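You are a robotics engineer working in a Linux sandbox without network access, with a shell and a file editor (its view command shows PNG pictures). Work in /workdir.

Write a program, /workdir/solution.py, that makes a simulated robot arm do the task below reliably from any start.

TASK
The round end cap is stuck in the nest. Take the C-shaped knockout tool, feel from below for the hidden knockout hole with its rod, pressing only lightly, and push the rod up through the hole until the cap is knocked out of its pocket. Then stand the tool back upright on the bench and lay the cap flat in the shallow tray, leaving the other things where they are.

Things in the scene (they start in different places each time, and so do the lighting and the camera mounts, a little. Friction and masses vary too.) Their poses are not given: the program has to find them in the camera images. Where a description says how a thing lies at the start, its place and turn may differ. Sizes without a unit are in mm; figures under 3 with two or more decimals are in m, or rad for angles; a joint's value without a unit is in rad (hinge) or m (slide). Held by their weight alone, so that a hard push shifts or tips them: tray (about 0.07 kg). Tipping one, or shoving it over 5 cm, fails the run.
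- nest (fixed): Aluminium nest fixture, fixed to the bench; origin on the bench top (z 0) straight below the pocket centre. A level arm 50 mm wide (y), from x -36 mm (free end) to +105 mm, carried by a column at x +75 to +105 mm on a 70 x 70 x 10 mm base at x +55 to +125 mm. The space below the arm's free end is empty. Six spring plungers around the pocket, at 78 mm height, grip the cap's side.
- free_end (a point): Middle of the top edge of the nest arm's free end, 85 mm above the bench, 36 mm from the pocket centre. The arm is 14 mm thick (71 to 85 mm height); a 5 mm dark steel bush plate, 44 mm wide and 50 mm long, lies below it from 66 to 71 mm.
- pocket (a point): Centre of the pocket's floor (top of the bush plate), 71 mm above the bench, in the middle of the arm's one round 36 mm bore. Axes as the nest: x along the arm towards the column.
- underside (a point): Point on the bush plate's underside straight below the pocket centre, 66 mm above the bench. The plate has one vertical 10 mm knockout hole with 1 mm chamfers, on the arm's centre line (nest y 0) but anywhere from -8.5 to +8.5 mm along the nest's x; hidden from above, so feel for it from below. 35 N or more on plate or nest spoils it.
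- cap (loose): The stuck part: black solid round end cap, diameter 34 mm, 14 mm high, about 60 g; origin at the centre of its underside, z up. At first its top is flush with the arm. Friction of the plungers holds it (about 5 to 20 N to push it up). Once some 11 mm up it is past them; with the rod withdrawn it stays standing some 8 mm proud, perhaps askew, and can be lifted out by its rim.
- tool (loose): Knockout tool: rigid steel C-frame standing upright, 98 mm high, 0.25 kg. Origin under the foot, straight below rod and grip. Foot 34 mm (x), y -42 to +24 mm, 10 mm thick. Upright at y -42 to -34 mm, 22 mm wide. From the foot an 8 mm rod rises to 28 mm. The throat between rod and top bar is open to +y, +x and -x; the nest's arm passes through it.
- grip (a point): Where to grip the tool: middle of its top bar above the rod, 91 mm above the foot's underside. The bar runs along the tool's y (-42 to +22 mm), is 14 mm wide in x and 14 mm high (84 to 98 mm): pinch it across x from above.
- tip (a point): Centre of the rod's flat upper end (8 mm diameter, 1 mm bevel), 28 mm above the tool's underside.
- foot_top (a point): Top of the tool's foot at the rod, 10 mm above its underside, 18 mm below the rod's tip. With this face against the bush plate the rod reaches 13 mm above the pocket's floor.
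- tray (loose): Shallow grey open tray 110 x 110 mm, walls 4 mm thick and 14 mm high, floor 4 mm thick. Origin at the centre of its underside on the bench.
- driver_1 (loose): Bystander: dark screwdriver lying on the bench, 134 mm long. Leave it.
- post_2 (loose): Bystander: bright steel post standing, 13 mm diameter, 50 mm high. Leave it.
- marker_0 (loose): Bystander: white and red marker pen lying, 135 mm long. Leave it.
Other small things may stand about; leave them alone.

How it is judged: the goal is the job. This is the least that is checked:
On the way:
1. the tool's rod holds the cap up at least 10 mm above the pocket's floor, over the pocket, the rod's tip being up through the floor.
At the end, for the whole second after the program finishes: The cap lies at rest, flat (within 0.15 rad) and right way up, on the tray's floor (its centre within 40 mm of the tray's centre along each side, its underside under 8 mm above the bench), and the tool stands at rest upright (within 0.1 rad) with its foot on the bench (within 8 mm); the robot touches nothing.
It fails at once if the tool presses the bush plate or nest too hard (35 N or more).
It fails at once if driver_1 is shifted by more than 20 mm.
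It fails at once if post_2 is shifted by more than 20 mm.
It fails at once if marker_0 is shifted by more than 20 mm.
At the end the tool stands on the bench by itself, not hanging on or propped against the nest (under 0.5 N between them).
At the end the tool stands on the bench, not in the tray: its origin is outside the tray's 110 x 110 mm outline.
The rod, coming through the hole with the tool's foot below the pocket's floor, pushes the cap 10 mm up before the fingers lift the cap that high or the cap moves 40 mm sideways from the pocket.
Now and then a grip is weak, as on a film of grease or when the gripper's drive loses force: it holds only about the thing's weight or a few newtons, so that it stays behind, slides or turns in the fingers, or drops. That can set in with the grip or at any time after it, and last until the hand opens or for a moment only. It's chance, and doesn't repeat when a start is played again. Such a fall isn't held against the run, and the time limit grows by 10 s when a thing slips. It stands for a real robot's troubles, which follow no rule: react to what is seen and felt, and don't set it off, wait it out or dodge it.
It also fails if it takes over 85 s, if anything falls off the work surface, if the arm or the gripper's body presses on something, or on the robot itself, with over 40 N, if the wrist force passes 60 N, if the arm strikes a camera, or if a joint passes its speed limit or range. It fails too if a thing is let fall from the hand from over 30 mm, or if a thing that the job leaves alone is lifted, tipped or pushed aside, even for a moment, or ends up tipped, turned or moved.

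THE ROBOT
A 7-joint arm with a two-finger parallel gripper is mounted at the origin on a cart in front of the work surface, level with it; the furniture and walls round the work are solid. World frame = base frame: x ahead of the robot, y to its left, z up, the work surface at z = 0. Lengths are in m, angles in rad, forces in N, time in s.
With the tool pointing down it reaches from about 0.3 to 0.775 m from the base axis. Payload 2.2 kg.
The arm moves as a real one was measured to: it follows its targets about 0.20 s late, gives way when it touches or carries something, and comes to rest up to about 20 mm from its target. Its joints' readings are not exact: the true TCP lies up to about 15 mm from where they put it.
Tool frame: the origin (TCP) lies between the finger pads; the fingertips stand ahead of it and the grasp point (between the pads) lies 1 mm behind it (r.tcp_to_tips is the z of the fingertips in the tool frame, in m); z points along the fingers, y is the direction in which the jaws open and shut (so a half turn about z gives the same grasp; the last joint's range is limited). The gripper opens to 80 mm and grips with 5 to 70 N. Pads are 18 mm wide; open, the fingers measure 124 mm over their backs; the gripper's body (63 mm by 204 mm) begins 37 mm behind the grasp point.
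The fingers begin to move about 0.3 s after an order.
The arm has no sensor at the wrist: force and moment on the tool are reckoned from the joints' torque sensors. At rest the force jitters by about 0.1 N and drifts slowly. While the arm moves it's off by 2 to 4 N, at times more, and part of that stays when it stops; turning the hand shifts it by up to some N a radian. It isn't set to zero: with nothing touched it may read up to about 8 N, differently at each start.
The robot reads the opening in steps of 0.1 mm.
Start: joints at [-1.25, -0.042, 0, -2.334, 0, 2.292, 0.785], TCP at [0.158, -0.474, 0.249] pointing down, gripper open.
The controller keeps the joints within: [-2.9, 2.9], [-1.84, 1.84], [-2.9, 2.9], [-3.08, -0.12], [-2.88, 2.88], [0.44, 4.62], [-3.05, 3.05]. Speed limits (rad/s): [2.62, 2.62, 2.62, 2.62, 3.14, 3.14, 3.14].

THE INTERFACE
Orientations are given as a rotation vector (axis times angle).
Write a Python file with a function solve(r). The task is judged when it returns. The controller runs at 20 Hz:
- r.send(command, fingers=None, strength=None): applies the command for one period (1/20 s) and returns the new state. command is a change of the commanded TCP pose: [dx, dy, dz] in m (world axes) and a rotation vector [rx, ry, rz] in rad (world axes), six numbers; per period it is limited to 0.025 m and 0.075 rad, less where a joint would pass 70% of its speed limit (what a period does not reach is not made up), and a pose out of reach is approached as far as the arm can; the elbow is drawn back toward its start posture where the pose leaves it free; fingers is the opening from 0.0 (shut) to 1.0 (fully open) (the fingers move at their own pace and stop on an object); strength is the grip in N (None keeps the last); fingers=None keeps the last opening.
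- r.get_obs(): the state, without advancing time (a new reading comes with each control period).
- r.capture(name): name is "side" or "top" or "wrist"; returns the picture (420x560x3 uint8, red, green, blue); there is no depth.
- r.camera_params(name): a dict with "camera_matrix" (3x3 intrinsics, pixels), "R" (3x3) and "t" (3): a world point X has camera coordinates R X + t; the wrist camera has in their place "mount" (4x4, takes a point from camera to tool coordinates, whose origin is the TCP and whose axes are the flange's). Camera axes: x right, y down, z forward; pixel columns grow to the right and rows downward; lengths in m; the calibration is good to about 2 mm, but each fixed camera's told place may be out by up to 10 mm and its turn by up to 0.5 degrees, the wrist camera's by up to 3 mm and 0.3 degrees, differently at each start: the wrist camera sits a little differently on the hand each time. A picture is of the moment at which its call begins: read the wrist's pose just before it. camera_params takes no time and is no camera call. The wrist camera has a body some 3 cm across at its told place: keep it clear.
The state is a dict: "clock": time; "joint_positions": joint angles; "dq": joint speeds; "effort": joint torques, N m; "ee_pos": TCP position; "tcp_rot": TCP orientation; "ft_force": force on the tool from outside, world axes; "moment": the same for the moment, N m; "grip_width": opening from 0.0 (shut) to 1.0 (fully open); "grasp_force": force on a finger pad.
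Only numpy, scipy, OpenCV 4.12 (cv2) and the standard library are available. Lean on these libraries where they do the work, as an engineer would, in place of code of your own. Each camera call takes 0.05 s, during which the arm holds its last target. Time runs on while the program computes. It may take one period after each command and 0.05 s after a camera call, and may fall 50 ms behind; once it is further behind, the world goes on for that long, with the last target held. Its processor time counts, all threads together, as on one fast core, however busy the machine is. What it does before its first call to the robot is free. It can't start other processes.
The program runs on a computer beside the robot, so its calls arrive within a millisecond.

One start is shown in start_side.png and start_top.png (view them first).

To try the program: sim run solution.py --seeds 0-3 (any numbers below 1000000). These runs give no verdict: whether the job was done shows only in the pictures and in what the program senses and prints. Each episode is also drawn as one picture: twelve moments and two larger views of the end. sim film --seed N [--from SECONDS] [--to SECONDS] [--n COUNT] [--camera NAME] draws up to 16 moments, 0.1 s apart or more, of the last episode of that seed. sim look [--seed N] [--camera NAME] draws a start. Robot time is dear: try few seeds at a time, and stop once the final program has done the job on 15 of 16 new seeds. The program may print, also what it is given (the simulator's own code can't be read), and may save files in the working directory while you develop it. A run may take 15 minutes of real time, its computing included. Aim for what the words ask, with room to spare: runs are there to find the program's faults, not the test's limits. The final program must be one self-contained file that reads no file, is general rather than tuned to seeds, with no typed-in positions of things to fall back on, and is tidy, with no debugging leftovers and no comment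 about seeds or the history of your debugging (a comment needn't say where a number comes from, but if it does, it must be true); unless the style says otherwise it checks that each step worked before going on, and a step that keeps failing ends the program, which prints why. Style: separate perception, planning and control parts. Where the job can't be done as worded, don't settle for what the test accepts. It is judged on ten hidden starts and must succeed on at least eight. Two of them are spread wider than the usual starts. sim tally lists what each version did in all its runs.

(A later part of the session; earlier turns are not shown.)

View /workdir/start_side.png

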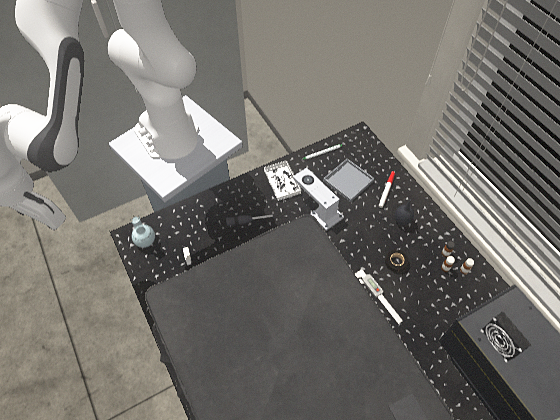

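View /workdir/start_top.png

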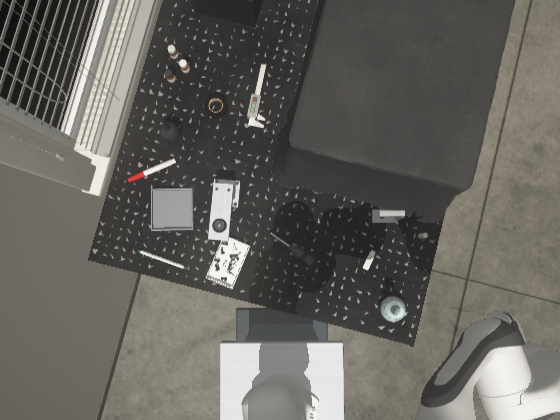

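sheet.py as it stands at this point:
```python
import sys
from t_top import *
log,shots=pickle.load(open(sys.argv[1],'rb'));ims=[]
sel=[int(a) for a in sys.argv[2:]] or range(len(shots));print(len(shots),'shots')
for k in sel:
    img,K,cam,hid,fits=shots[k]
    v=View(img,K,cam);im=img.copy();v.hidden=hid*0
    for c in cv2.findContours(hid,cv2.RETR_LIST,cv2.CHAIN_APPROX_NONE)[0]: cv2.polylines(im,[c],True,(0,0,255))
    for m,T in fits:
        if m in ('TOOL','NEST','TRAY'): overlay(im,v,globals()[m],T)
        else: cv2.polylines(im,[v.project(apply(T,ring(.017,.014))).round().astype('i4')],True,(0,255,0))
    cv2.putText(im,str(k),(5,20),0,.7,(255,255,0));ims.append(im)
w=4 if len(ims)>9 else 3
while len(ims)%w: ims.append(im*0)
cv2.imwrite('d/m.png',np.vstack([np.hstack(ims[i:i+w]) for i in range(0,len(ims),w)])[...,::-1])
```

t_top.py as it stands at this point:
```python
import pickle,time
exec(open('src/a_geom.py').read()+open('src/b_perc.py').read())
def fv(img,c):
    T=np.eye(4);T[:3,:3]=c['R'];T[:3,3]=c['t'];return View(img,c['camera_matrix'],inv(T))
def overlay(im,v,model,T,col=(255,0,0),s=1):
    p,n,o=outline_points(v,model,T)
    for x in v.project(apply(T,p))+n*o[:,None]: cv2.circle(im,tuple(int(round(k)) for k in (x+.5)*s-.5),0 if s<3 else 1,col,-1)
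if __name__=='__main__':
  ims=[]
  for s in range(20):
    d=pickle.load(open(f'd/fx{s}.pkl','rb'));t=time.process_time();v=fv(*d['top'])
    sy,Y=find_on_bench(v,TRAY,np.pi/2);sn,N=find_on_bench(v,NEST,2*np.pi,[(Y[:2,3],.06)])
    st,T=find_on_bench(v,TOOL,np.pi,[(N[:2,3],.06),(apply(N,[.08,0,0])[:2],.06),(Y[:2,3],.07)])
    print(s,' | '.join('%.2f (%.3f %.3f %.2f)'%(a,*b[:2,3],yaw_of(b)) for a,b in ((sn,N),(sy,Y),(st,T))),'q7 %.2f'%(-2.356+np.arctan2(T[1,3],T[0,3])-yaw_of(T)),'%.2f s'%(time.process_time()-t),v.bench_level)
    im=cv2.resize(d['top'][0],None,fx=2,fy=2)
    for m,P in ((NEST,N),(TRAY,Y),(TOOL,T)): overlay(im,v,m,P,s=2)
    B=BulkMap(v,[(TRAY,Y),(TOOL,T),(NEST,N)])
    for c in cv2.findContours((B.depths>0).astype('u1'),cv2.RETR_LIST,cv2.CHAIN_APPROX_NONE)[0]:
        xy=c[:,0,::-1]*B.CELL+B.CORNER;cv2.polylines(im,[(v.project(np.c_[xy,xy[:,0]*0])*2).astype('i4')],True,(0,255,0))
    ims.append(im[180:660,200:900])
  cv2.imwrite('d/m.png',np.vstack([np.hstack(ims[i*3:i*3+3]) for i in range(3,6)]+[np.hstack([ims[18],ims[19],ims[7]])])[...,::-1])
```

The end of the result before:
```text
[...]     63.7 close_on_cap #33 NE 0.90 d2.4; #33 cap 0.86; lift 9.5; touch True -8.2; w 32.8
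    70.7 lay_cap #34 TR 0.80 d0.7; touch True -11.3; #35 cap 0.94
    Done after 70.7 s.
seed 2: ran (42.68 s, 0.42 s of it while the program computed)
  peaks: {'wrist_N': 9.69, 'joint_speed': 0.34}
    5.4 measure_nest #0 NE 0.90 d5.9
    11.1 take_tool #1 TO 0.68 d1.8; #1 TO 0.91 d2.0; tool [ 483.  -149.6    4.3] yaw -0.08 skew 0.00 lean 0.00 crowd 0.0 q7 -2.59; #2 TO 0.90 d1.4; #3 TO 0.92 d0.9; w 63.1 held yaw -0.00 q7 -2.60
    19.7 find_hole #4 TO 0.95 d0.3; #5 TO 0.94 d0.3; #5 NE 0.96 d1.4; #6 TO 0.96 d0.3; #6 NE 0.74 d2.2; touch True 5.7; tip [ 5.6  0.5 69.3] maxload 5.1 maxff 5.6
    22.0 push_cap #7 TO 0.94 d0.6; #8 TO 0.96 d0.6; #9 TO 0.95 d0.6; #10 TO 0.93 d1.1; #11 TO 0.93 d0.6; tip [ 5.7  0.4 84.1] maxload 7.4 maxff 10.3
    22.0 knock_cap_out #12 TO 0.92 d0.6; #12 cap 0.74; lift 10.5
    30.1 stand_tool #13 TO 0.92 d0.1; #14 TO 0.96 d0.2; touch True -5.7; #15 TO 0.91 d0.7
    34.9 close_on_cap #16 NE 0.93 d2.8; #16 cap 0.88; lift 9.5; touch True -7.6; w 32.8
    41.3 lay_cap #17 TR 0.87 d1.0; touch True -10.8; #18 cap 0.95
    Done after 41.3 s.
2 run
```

```bash
cd /workdir; cat src/a_geom.py src/b_perc.py >/dev/null; python3 sheet.py d/r1.pkl 0 1 6 7 8 9 10 12 13 16 17 18 24 29 33 35; cat > lg.py <<'E'
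import pickle,sys,numpy as np
exec(open('src/a_geom.py').read())
np.set_printoptions(suppress=True,linewidth=200,precision=1)
log,_=pickle.load(open(f'd/r{sys.argv[1]}.pkl','rb'))
for o in log:
    if float(sys.argv[2])<=o['clock']<=float(sys.argv[3]): print('%.2f'%o['clock'],o['tag'],o['ee_pos']*1e3,step_between(rigid(o['ee_pos'],o['tcp_rot']),o['target'])*1e3,'F',o['ft_force'],'w %.1f %.0f'%(o['grip_width']*80,o['grasp_force']),'' if not o['rod'] else '%s %.1f %.1f'%(o['rod'][0]*1e3,o['rod'][1],o['rod'][2] or 0))
E
python3 lg.py 1 15.6 17.2; python3 lg.py 1 20.2 21; grep drawn d/out.txt
```

View /workdir/d/m.png

```text
36 shots
15.61 knock_cap_out [499.4  69.2 126.6] [-0.6  0.3  1.7  3.2  0.5  4.2] F [-8.7 -2.7 -5.7] w 63.1 70 
15.66 knock_cap_out [499.5  69.1 127.6] [-0.7  0.4  0.7  2.4  0.8  2.6] F [-8.9 -2.8 -5.6] w 63.1 70 
15.71 knock_cap_out [499.5  69.2 128.3] [-0.7  0.4  0.   2.5  1.8  2.2] F [-9.4 -2.6 -4.9] w 63.1 70 
15.76 knock_cap_out [499.5  69.4 128.3] [-0.7  0.2  0.   2.4  2.   1.8] F [-9.  -1.8 -5.5] w 63.1 70 
15.81 knock_cap_out [499.3  69.4 128.1] [-0.5  0.2  0.2  2.5  1.6  1.6] F [-9.5 -2.  -5.8] w 63.1 70 
15.86 find_hole [499.2  69.4 128.1] [-0.4  0.2  0.8  2.3  1.3  1.3] F [-9.6 -2.  -5.7] w 63.1 70 [-7.  -0.4 60.8] 0.0 0.0
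15.91 find_hole [499.2  69.4 128.1] [-0.4  0.2  1.2  2.   0.9  1.1] F [-9.5 -1.8 -5.9] w 63.1 70 [-7.1 -0.4 60.7] -0.1 0.0
15.96 find_hole [499.   69.3 128.3] [-0.2  0.2  1.5  1.8  0.1  0.9] F [-9.8 -2.1 -5.7] w 63.1 70 [-7.2 -0.4 60.7] 0.2 0.0
16.01 find_hole [499.   69.3 128.9] [-0.2  0.3  1.5  1.5 -0.2  1.2] F [-9.8 -2.6 -5.2] w 63.1 70 [-7.4 -0.4 61. ] -0.1 0.0
16.06 find_hole [499.   69.3 129.5] [-0.2  0.3  1.3  1.6  0.1  1.3] F [-9.8 -2.9 -5.1] w 63.1 70 [-7.4 -0.4 61.5] -0.6 0.0
16.11 find_hole [499.   69.3 130.3] [-0.2  0.3  1.1  1.7  0.6  1.1] F [-9.7 -3.2 -4.7] w 63.1 70 [-7.4 -0.5 62.2] -0.6 0.0
16.16 find_hole [499.   69.3 131. ] [-0.2  0.3  0.9  1.7  0.8  1. ] F [-9.4 -3.  -5.2] w 63.1 70 [-7.3 -0.4 62.9] -1.1 0.0
16.21 find_hole [499.1  69.3 131.6] [-0.3  0.3  0.7  1.4  1.   0.9] F [-9.7 -2.9 -4.8] w 63.1 70 [-7.3 -0.4 63.6] -0.6 0.0
16.26 find_hole [499.1  69.2 132.2] [-0.3  0.4  0.7  1.2  1.   0.8] F [-9.7 -2.6 -4.7] w 63.1 70 [-7.2 -0.5 64.3] -1.0 0.0
16.31 find_hole [499.   69.3 132.6] [-0.3  0.3  0.7  1.3  0.8  0.6] F [-9.6 -2.5 -4.9] w 63.1 70 [-7.2 -0.5 64.8] -1.1 0.0
16.36 find_hole [498.9  69.5 133. ] [-0.1  0.1  0.9  1.4  0.1  0.1] F [-9.2 -2.8 -7.3] w 63.1 70 [-7.2 -0.5 65.3] -0.9 0.0
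16.41 find_hole [498.6  69.6 132.8] [ 0.2  0.   1.5  1.3 -1.1  0.6] F [-9.7 -2.9 -5.2] w 63.1 70 [-7.4 -0.2 65.6] 1.5 0.0
16.46 find_hole [498.5  69.6 132.9] [ 0.3  0.   1.9  1.  -1.6  0.7] F [-9.2 -2.9 -6.6] w 63.1 70 [-7.7 -0.  65.5] -0.6 0.0
16.51 find_hole [498.5  69.6 132.9] [ 0.3  0.   2.4  0.7 -1.9  0.4] F [-9.3 -3.  -6.6] w 63.1 70 [-7.8  0.  65.6] 0.8 0.0
16.56 find_hole [498.4  69.6 132.9] [ 0.4 -0.   2.9  0.8 -2.3  0.1] F [-9.1 -3.  -7.8] w 63.1 70 [-7.8  0.1 65.6] 0.9 0.0
16.61 find_hole [498.2  69.7 132.9] [ 0.5 -0.1  3.4  0.9 -2.9 -0.3] F [-9.2 -2.9 -7.5] w 63.1 70 [-7.9  0.1 65.6] 2.0 0.0
16.66 find_hole [498.  70. 133.] [ 0.8 -0.4  3.9  0.9 -3.9 -0.5] F [-9.1 -2.3 -8.1] w 63.1 70 [-8.1  0.3 65.6] 1.8 0.0
16.71 find_hole [497.8  69.9 133. ] [ 0.9 -0.4  4.4  0.8 -4.7 -0.2] F [-9.  -2.3 -9. ] w 63.1 70 [-8.3  0.5 65.6] 2.3 0.0
16.76 push_cap [497.8  69.9 133. ] [ 0.1  0.  -0.   0.5 -5.1 -0.1] F [-9.  -2.6 -9.2] w 63.1 70 [-8.5  0.6 65.7] 3.2 4.5
16.86 push_cap [498.  70. 133.] [-0.1 -0.  -0.1  0.4 -3.  -0.3] F [-9.6 -1.9 -9.2] w 63.1 70 [-8.6  0.6 65.7] 3.4 4.8
16.91 push_cap [498.1  70.1 133. ] [-0.2 -0.1 -0.   0.5  0.  -0.8] F [-10.1  -2.7  -7.9] w 63.1 70 [-8.3  0.6 65.7] 3.4 5.2
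16.96 push_cap [498.2  70.2 133. ] [-0.4 -0.3 -0.   0.7  1.7 -1.2] F [-9.9 -2.9 -8.2] w 63.1 70 [-8.   0.6 65.6] 2.1 5.5
17.01 push_cap [498.2  70.3 133.1] [-0.4 -0.3 -0.1  0.6  1.8 -1.3] F [-10.3  -2.4  -8.6] w 63.1 70 [-7.7  0.7 65.7] 2.4 5.9
17.06 push_cap [498.2  70.3 133.1] [-0.4 -0.3 -0.1  0.6  1.6 -1.2] F [-10.   -2.5  -9.8] w 63.1 70 [-7.7  0.7 65.7] 2.8 6.2
17.11 push_cap [498.2  70.2 133.1] [-0.3 -0.3 -0.1  0.7  1.4 -1.2] F [-9.9 -2.4 -9.8] w 63.1 70 [-7.7  0.7 65.8] 4.0 6.6
17.16 push_cap [498.2  70.3 133.1] [-0.3 -0.3 -0.1  0.6  1.4 -1.2] F [-9.8 -2.4 -9.9] w 63.1 70 [-7.7  0.7 65.8] 4.0 6.9
20.21 push_cap [499.   70.4 134.1] [-1.2 -0.5 -1.1  0.9  1.  -1.1] F [-10.4  -3.3 -31.4] w 63.1 70 [-7.   0.6 66.7] 24.2 28.3
20.26 push_cap [499.   70.4 134.1] [-1.2 -0.4 -1.1  0.8  0.6 -0.7] F [-10.6  -3.3 -31.7] w 63.1 70 [-6.9  0.6 66.7] 25.6 28.7
20.31 push_cap [499.   70.3 134.1] [-1.2 -0.4 -1.1  0.5  0.3 -0.3] F [-10.3  -3.1 -31.9] w 63.1 70 [-6.9  0.6 66.7] 25.9 29.0
20.36 push_cap [499.   70.3 134.1] [-1.2 -0.4 -1.1  0.5  0.3 -0.2] F [-10.7  -3.  -32.4] w 63.1 70 [-6.9  0.6 66.7] 26.1 29.4
20.41 push_cap [499.   70.4 134.1] [-1.1 -0.4 -1.1  0.6  0.3 -0.3] F [-10.1  -3.5 -32.3] w 63.1 70 [-7.   0.6 66.7] 26.6 29.7
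20.46 push_cap [499.   70.4 134.1] [-1.2 -0.5 -1.1  0.7  0.4 -0.5] F [-10.3  -3.5 -32.8] w 63.1 70 [-7.   0.6 66.7] 26.5 30.1
20.51 push_cap [499.1  70.4 134.1] [-1.2 -0.4 -1.2  0.7  0.5 -0.4] F [-10.2  -3.3 -32.8] w 63.1 70 [-6.9  0.7 66.8] 27.0 30.4
20.61 park_tool [499.1  70.4 134.2] [-0.  -0.  -0.2 -0.2  0.   0.2] F [-10.3  -3.4 -33.6] w 63.1 70 
20.66 park_tool [498.6  70.3 133.9] [ 0.4  0.1 -0.6  0.1 -2.3  0.3] F [ -8.7  -4.2 -27.6] w 63.1 70 
20.71 park_tool [497.9  70.1 133.5] [ 1.2  0.2 -1.6  1.1 -9.2  0.4] F [ -6.5  -3.  -22.2] w 63.1 70 
20.76 park_tool [497.7  70.1 133. ] [  1.3   0.3  -2.8   1.4 -10.6   0.4] F [-9.6 -3.8 -6.8] w 63.1 70 
20.81 recover [498.2  70.2 132.5] [-0.5 -0.1  0.5 -0.4  3.8 -0.2] F [-9.  -4.  -3.1] w 63.1 70 
20.86 recover [498.6  70.3 131.6] [-0.9 -0.3  1.3 -1.   8.  -0.3] F [-8.5 -3.  -5.2] w 63.1 70 
20.91 recover [497.8  70.2 131.1] [-0.1 -0.1  1.9 -0.6  3.9 -0. ] F [-9.3 -3.4 -5.1] w 63.1 70 
20.96 recover [497.1  70.1 131.2] [ 0.7 -0.   1.7  0.1 -1.2  0.1] F [-8.9 -2.5 -5. ] w 63.1 70 
seed 1 drawn, picture: /workdir/pics/film_51_1.png
seed 2 drawn, picture: /workdir/pics/film_51_2.png
```

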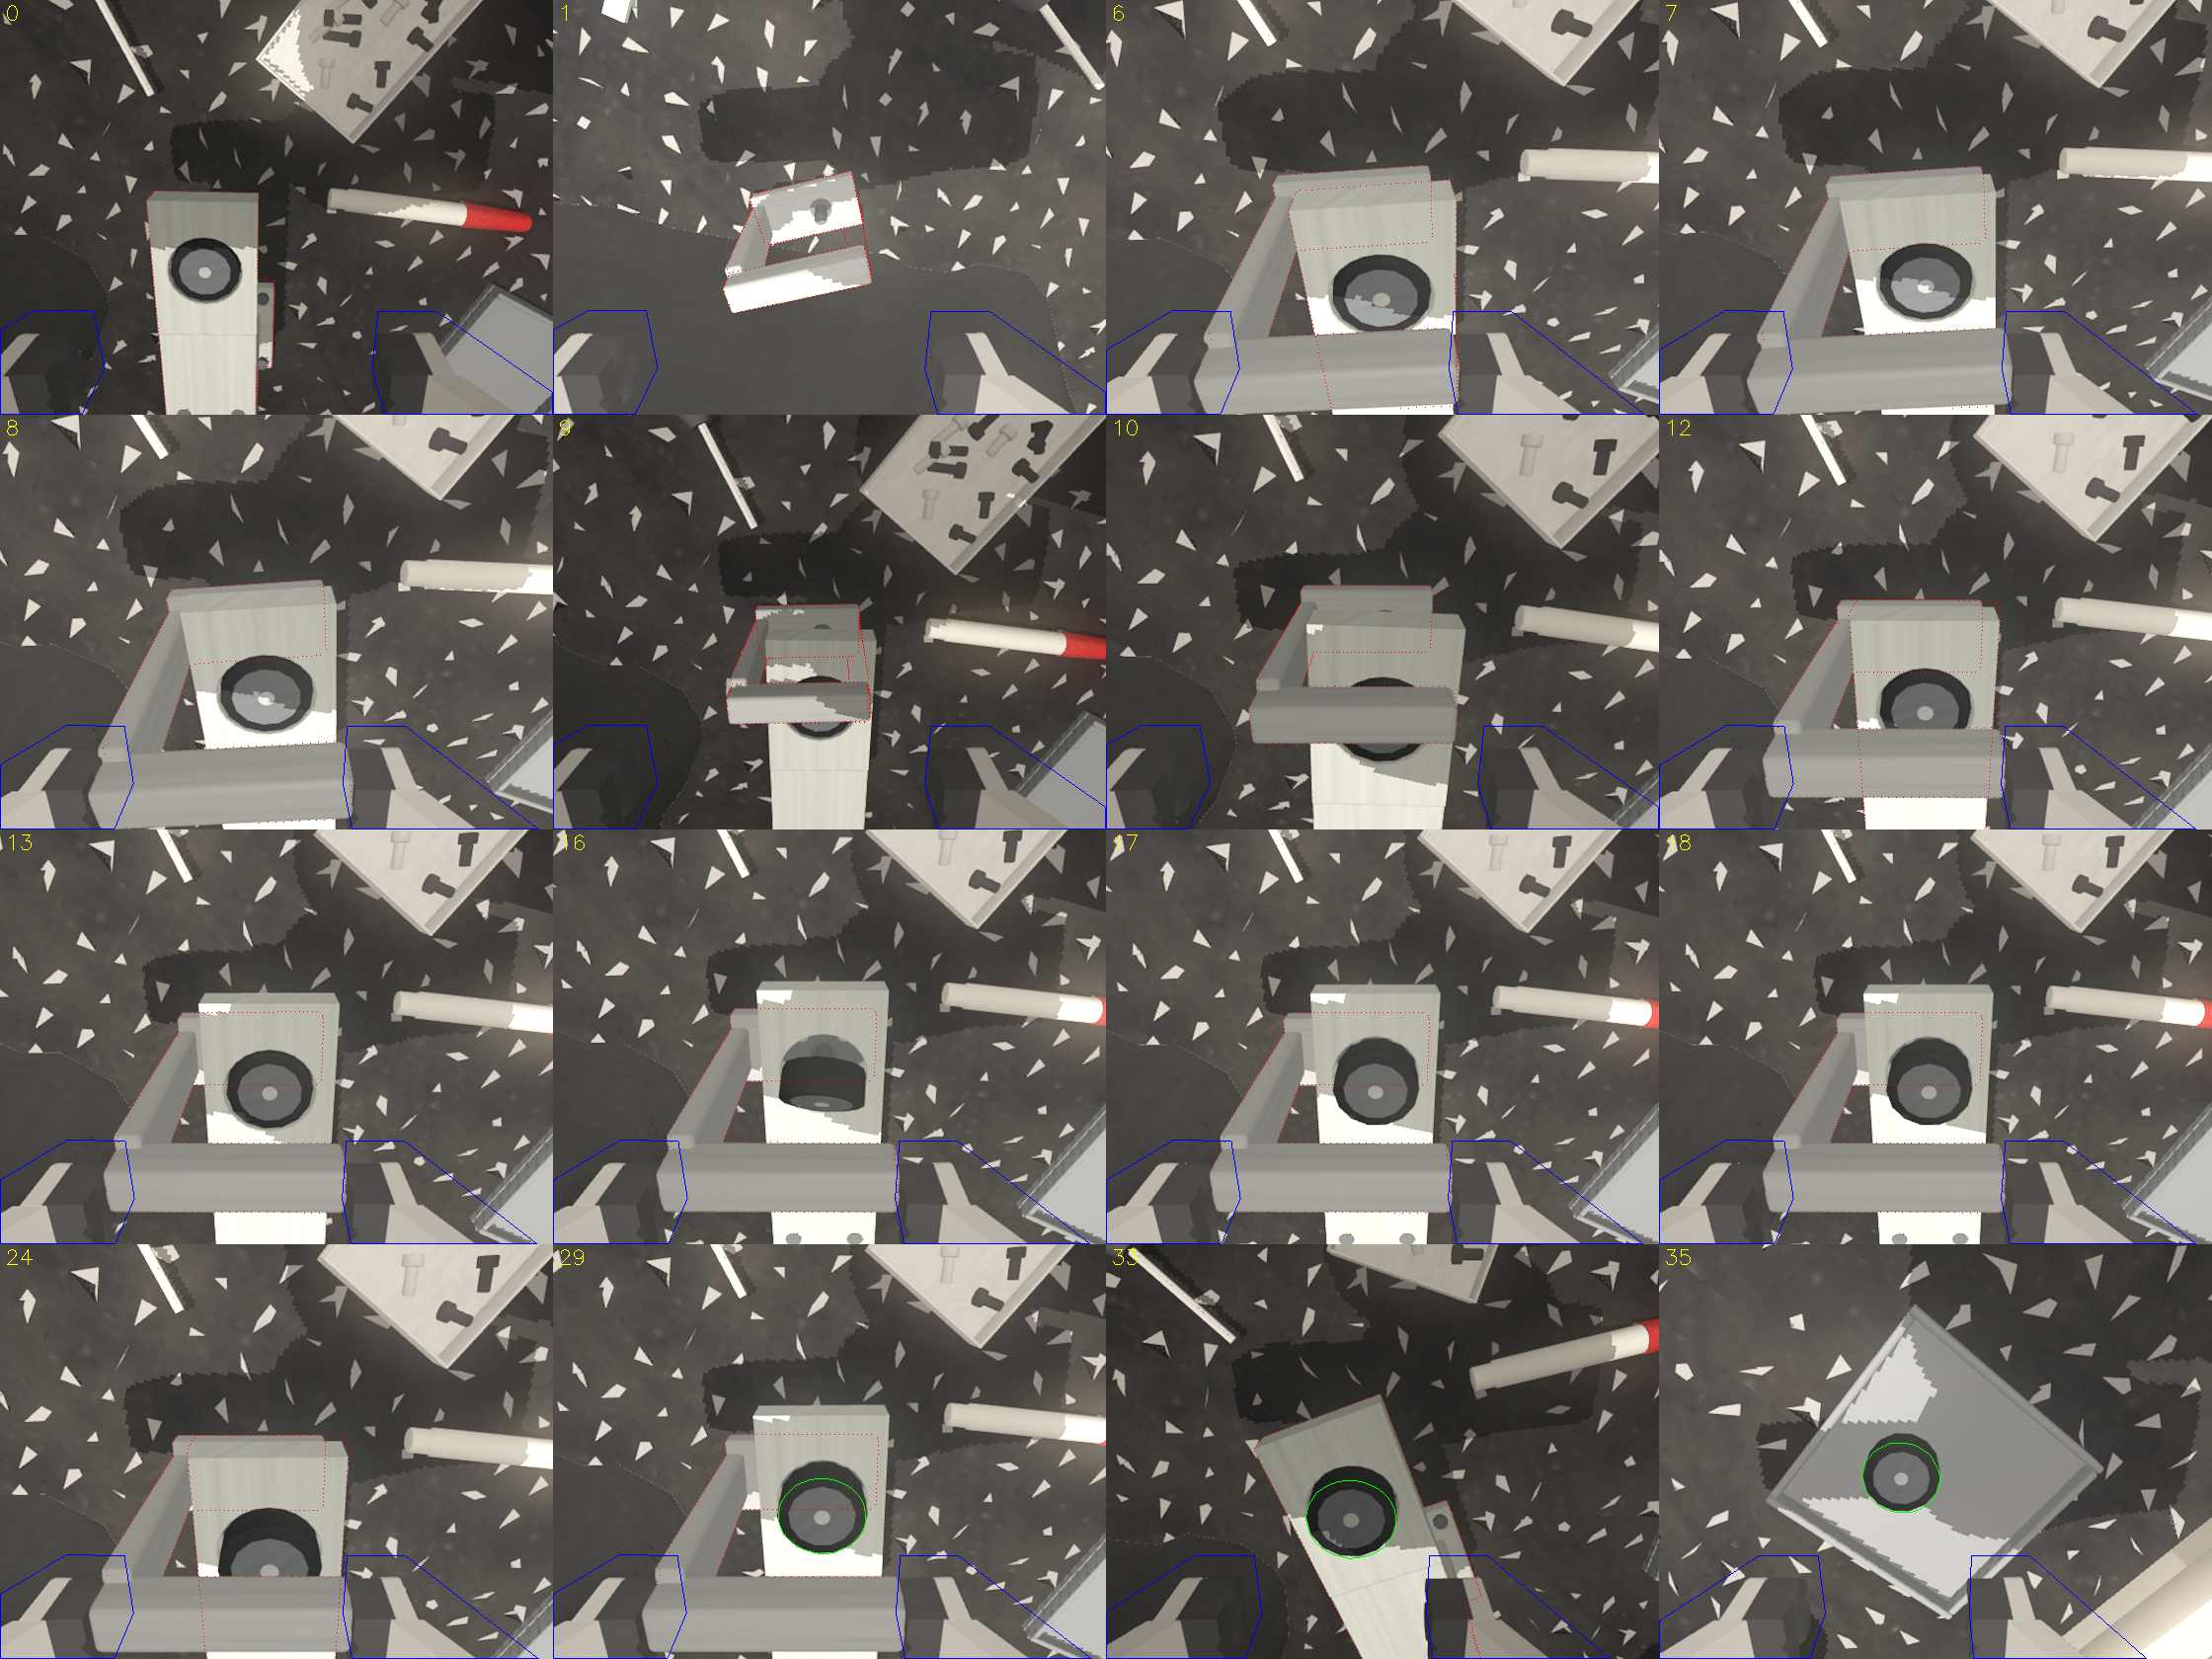

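```bash
cd /workdir; python3 lg.py 1 31.0 33.4 | cut -d' ' -f1,2,12-; python3 lg.py 2 19.5 22.1| cut -d' ' -f1,2,12-; sim film --seed 1 --from 32.2 --to 33.7 --n 16 --camera wrist
```

```text
31.01 find_hole -0.  -0.1 -0.7] F [-8.1 -2.2 -8.8] w 62.6 70 [-3.3 -0.1 66.2] 4.2 4.8
31.06 find_hole -0.2 -0.  -0.1 -0.6] F [-8.3 -2.4 -8.9] w 62.6 70 [-3.  -0.  66.2] 4.2 4.8
31.11 find_hole -0.3 -0.1  0.3 -0.5] F [-8.3 -1.8 -8.4] w 62.6 70 [-2.6 -0.  66.3] 4.4 4.8
31.16 find_hole -1.2 -0.4  2.6 -0.5] F [-8.6 -1.9 -5. ] w 62.6 70 [-2.1  0.  66.5] 3.8 4.8
31.21 find_hole  -2.7 -0.9  6.2 -0.6] F [-9. -2. -4.] w 62.6 70 [-0.8 -0.1 67.3] 0.4 5.2
31.26 find_hole -0.8  5.6 -0.5] F [-9.4 -3.  -3.9] w 62.6 70 [ 1.4 -0.3 68.7] -0.5 5.5
31.31 push_cap -0.6 -0.4  3.6 -0.5] F [-9.5 -3.5 -5.1] w 62.6 70 [ 2.2 -0.5 69.7] -0.7 5.5
31.41 push_cap  4.5 -0.7] F [-8.8 -3.1 -7.6] w 62.6 70 [ 1.8 -0.4 70.3] 0.5 5.1
31.46 push_cap  4.8 -0.8] F [-9.3 -2.9 -5.6] w 62.6 70 [ 1.9 -0.4 71.9] 3.0 4.7
31.51 push_cap  5.  -0.7] F [-9.6 -3.2 -7.2] w 62.6 70 [ 2.  -0.3 72. ] 1.1 5.0
31.56 push_cap -2.5 -0.2  2.3 -0.7] F [-8.6 -3.9 -7.7] w 62.6 70 [ 2.2 -0.4 72.1] 2.7 5.4
31.61 push_cap  0.2 -0.2 -0.7] F [-8.7 -3.7 -9.2] w 62.6 70 [ 1.7 -0.3 72.2] 3.2 5.7
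31.66 push_cap  0.3 -0.8 -0.7] F [-8.6 -2.9 -8.3] w 62.6 70 [ 1.4 -0.3 72.4] 4.6 6.1
31.71 push_cap   0.2 -0.5 -0.7] F [-9.1 -2.6 -8.9] w 62.6 70 [ 1.5 -0.3 72.6] 3.8 6.1
31.76 push_cap  0.2 -0.2 -0.6] F [-9.2 -2.4 -8.9] w 62.6 70 [ 1.5 -0.3 72.7] 4.3 6.5
31.81 push_cap 0.2  0.1 -0.7] F [-9.9 -2.6 -7.7] w 62.6 70 [ 1.6 -0.4 72.9] 4.4 6.8
31.86 push_cap 0.1  0.8 -0.7] F [-10.7  -2.6  -8.7] w 62.6 70 [ 1.7 -0.3 73. ] 3.2 7.2
31.91 push_cap 0.2  0.2 -0.7] F [-9.8 -2.2 -8.6] w 62.6 70 [ 2.  -0.4 73.3] 4.2 7.2
32.01 push_cap 0.3 -0.5 -0.7] F [-9.4 -2.5 -9.5] w 62.6 70 [ 2.  -0.4 73.3] 4.0 7.6
32.06 push_cap  0.2 -0.3 -0.6] F [-9.4 -2.3 -8. ] w 62.6 70 [ 1.8 -0.4 73.9] 4.9 7.6
32.11 push_cap  0.2  0.1 -0.7] F [-9.9 -2.4 -7.1] w 62.6 70 [ 1.8 -0.4 74.2] 3.5 7.7
32.16 push_cap  0.5 -0.6] F [-10.3  -2.4  -9.1] w 62.6 70 [ 1.9 -0.4 74.3] 2.6 8.0
32.21 push_cap  0.2  0.2 -0.7] F [-9.9 -2.8 -9.9] w 62.6 70 [ 2.1 -0.4 74.5] 4.6 7.8
32.26 push_cap 0.2 -0.1 -0.6] F [-9.6 -3.1 -9.1] w 62.6 70 [ 2.  -0.4 74.8] 5.4 8.4
32.31 push_cap  0.6 -0.7] F [-10.4  -2.3  -9.1] w 62.6 70 [ 1.9 -0.4 75.1] 4.5 7.6
32.36 push_cap 0.1  1.2 -0.6] F [-11.4  -2.2  -8.1] w 62.6 70 [ 2.3 -0.4 75.5] 4.5 7.0
32.41 push_cap  0.2 -0.6] F [-10.2  -2.1  -7.6] w 62.6 70 [ 2.6 -0.5 75.7] 3.5 7.0
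32.46 push_cap  0.4 -1.2 -0.5] F [-9.9 -2.6 -8.8] w 62.6 70 [ 2.5 -0.5 75.8] 3.1 7.0
32.51 push_cap  0.5 -1.3 -0.5] F [-10.1  -2.4  -7.3] w 62.6 70 [ 2.  -0.5 76. ] 4.3 7.8
32.56 push_cap -0.9 -0.5] F [-10.4  -2.4  -7.9] w 62.6 70 [ 2.  -0.5 76.2] 2.8 8.5
32.61 push_cap -0.5 -0.3] F [-10.8  -2.6  -7.6] w 62.6 70 [ 2.3 -0.5 76.4] 3.3 7.7
32.66 push_cap -0.2 -0.3] F [-10.6  -2.7  -9.3] w 62.6 70 [ 2.3 -0.5 76.5] 3.1 7.0
32.71 push_cap  0.4 -0.3] F [-11.2  -2.6  -7.2] w 62.6 70 [ 2.4 -0.5 76.8] 4.8 7.0
32.76 push_cap 0.1  0.7 -0.4] F [-11.3  -2.6  -6.2] w 62.6 70 [ 2.6 -0.5 77.1] 2.7 7.0
32.86 push_cap   0.4 -1.4 -0.3] F [-9.9 -3.1 -8.6] w 62.6 70 [ 2.7 -0.5 77.2] 1.6 7.9
32.91 push_cap -1.  -0.3] F [-9.8 -2.7 -4.7] w 62.6 70 [ 2.1 -0.5 77.7] 4.1 8.6
32.96 push_cap   -0.1   2.   -0.3] F [-10.5  -2.8  -3.7] w 62.6 70 [ 2.2 -0.5 78.1] 0.2 7.7
33.01 push_cap  -0.5   5.4  -0.3] F [-11.8  -3.3  -4.5] w 62.6 70 [ 3.  -0.6 79.7] -0.9 7.0
33.11 push_cap 0.  -14.    0.3   0.2  -0.2] F [-10.3  -3.9 -10.5] w 62.6 70 [ 3.9 -0.7 81.4] -0.0 7.0
33.16 push_cap 0.1 -14.    0.5  -1.1  -0.1] F [-9.4 -3.6 -9.5] w 62.6 70 [ 2.3 -0.6 83.7] 6.0 7.0
33.21 push_cap 0.1 -14.    0.6  -1.3  -0.1] F [-9.5 -3.4 -9.9] w 62.6 70 [ 1.9 -0.6 83.7] 5.0 7.3
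33.26 push_cap  0.1 -14.    0.5  -1.1  -0.1] F [ -9.6  -3.5 -10.5] w 62.6 70 [ 1.9 -0.6 83.7] 5.4 7.6
19.52 find_hole  0.5  0.1  0.2] F [ -4.8  -0.3 -11.3] w 63.1 70 [ 1.6  0.  66.4] 4.6 4.9
19.57 find_hole 0.2  2.9  1.3] F [-5.3 -0.4 -8.8] w 63.1 70 [ 2.1 -0.  66.6] 3.0 5.0
19.62 find_hole  1.5] F [-8.3 -1.7 -6.5] w 63.1 70 [ 3.7  0.1 67.5] 0.4 5.3
19.67 find_hole  0.7] F [-6.9 -1.2 -8.3] w 63.1 70 [ 5.8  0.6 69. ] -1.8 5.6
19.72 push_cap -0.3  1.9  0.4] F [-6.  -2.3 -8.5] w 63.1 70 [ 5.6  0.5 69.3] -0.0 5.6
19.82 push_cap 4.   0.2] F [-7.2 -2.  -7.4] w 63.1 70 [ 5.4  0.4 69.9] 0.1 5.7
19.87 push_cap 4.   0. ] F [-7.5 -2.2 -8.3] w 63.1 70 [ 5.8  0.7 71.3] -0.9 5.3
19.92 push_cap 0.4  2.  -0.1] F [ -5.5  -1.4 -10.9] w 63.1 70 [ 5.8  0.7 71.4] -0.0 5.6
19.97 push_cap 0.8 -0.6 -0.1] F [ -4.2  -0.3 -13.7] w 63.1 70 [ 5.5  0.4 71.6] 2.6 5.7
20.02 push_cap 0.8 -1.3  0. ] F [ -4.7  -1.6 -13. ] w 63.1 70 [ 5.3  0.4 71.8] 5.4 6.0
20.07 push_cap 0.8 -1.1  0.1] F [ -4.7  -1.4 -13.3] w 63.1 70 [ 5.4  0.4 72. ] 4.7 6.4
20.12 push_cap 0.9 -0.9  0.2] F [ -5.1  -1.5 -12.9] w 63.1 70 [ 5.5  0.4 72.1] 5.0 6.7
20.17 push_cap -0.8  0.2] F [ -5.4  -1.7 -13. ] w 63.1 70 [ 5.5  0.3 72.2] 4.6 7.1
20.22 push_cap  0.7 -0.8  0.4] F [ -5.6  -1.6 -13.4] w 63.1 70 [ 5.5  0.4 72.2] 4.7 7.4
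20.27 push_cap 0.6 -0.7  0.4] F [ -5.7  -1.9 -13.6] w 63.1 70 [ 5.6  0.4 72.3] 5.0 7.8
20.32 push_cap -0.6  0.4] F [ -5.7  -1.8 -13.2] w 63.1 70 [ 5.6  0.4 72.3] 5.3 8.1
20.37 push_cap -0.4  0.4] F [ -6.   -2.  -14.2] w 63.1 70 [ 5.6  0.4 72.4] 4.9 8.5
20.42 push_cap -0.1  0.5] F [ -6.3  -2.5 -14.1] w 63.1 70 [ 5.6  0.4 72.4] 5.9 8.8
20.47 push_cap 0.1  0.4] F [ -6.3  -2.4 -14.2] w 63.1 70 [ 5.7  0.5 72.7] 5.7 8.9
20.52 push_cap 0.6 -0.4  0.4] F [ -5.8  -1.9 -14.9] w 63.1 70 [ 5.8  0.5 72.8] 5.9 9.2
20.62 push_cap  1.  -1.4  0.5] F [ -5.9  -1.7 -15.1] w 63.1 70 [ 5.7  0.4 73. ] 6.6 9.3
20.67 push_cap 1.2 -1.8  0.5] F [ -6.2  -2.5 -13.5] w 63.1 70 [ 5.8  0.4 73.5] 6.7 9.3
20.72 push_cap -1.6  0.5] F [ -6.6  -2.6 -14.2] w 63.1 70 [ 5.9  0.4 73.6] 5.2 9.7
20.77 push_cap -1.2 -0. ] F [ -6.3  -2.2 -15.5] w 63.1 70 [ 5.9  0.5 73.8] 5.9 10.0
20.82 push_cap 0.7 -0.7 -0.5] F [ -6.6  -2.1 -15.6] w 63.1 70 [ 6.   0.5 74.1] 7.2 10.1
20.87 push_cap 0.6  0.1 -0.5] F [ -7.2  -3.3 -14.9] w 63.1 70 [ 6.   0.5 74.5] 7.3 10.1
20.92 push_cap -0.6 -0.3] F [ -7.   -1.9 -13.4] w 63.1 70 [ 6.1  0.5 75. ] 6.5 8.8
20.97 push_cap 1.4 -2.2 -0.4] F [ -6.1  -2.1 -14. ] w 63.1 70 [ 6.1  0.4 75.2] 5.1 10.2
21.02 push_cap -2.3 -0.3] F [ -6.   -1.7 -15.5] w 63.1 70 [ 5.9  0.4 75.4] 5.6 8.5
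21.07 push_cap 0.9 -1.5 -0.5] F [ -6.6  -1.  -15.3] w 63.1 70 [ 5.9  0.4 75.7] 7.2 7.1
21.12 push_cap -1.2 -0.5] F [ -6.1  -0.9 -14.4] w 63.1 70 [ 6.   0.5 76.2] 7.0 7.1
21.17 push_cap 1.1 -1.4 -0.8] F [ -5.7  -2.1 -12.8] w 63.1 70 [ 6.   0.4 76.6] 6.1 7.1
21.27 push_cap -1.8 -0.7] F [ -6.   -0.9 -13.7] w 63.1 70 [ 5.8  0.3 76.8] 4.5 8.8
21.32 push_cap -1.8 -0.6] F [ -6.   -1.2 -12.9] w 63.1 70 [ 5.9  0.3 77. ] 5.4 10.3
21.37 push_cap 0.7 -1.5 -0.1] F [ -6.5  -1.7 -15.7] w 63.1 70 [ 5.9  0.3 77. ] 4.6 8.5
21.42 push_cap -0.7  0.3] F [ -6.4  -1.  -15.2] w 63.1 70 [ 6.   0.5 77.3] 7.4 7.1
21.47 push_cap 0.3  0.2  0.2] F [-7.9 -2.3 -9.5] w 63.1 70 [ 6.2  0.4 77.7] 6.9 7.1
21.52 push_cap  0.6  0.1] F [-8.  -2.2 -8.9] w 63.1 70 [ 6.3  0.5 78.3] 1.2 7.1
21.57 push_cap -10.3   0.7  -0.7   0.2] F [-6.8 -2.1 -9.8] w 63.1 70 [ 6.4  0.6 79. ] 0.6 8.9
21.62 push_cap -11.3   0.7  -0.7   0. ] F [-7.5 -2.8 -9.5] w 63.1 70 [ 6.2  0.5 79.6] 1.5 7.1
21.72 push_cap  -0.8   1.8  -0.8] F [-7.8 -3.1 -9.1] w 63.1 70 [ 6.3  0.5 80.6] 1.1 7.1
21.77 push_cap  -1.5   2.8  -0.9] F [-7.4 -2.8 -9.4] w 63.1 70 [ 6.5  0.7 82.4] 0.8 7.1
21.82 push_cap -14.8  -0.8   0.9  -1. ] F [ -4.4  -1.9 -15. ] w 63.1 70 [ 6.3  0.6 83.4] 1.1 7.1
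21.92 push_cap  -0.1  -0.4  -1.4] F [ -3.6  -3.1 -15. ] w 63.1 70 [ 5.7  0.3 84.1] 6.6 7.1
21.97 push_cap -14.8   0.1  -0.7  -1.3] F [ -4.6  -2.8 -13.9] w 63.1 70 [ 5.6  0.5 84.1] 6.6 7.4
22.02 push_cap -14.8   0.   -0.6  -1.1] F [ -4.3  -2.7 -14.9] w 63.1 70 [ 5.7  0.4 84.1] 5.6 7.7
picture: /workdir/pics/part_0_1.png
```

View /workdir/pics/part_0_1.png

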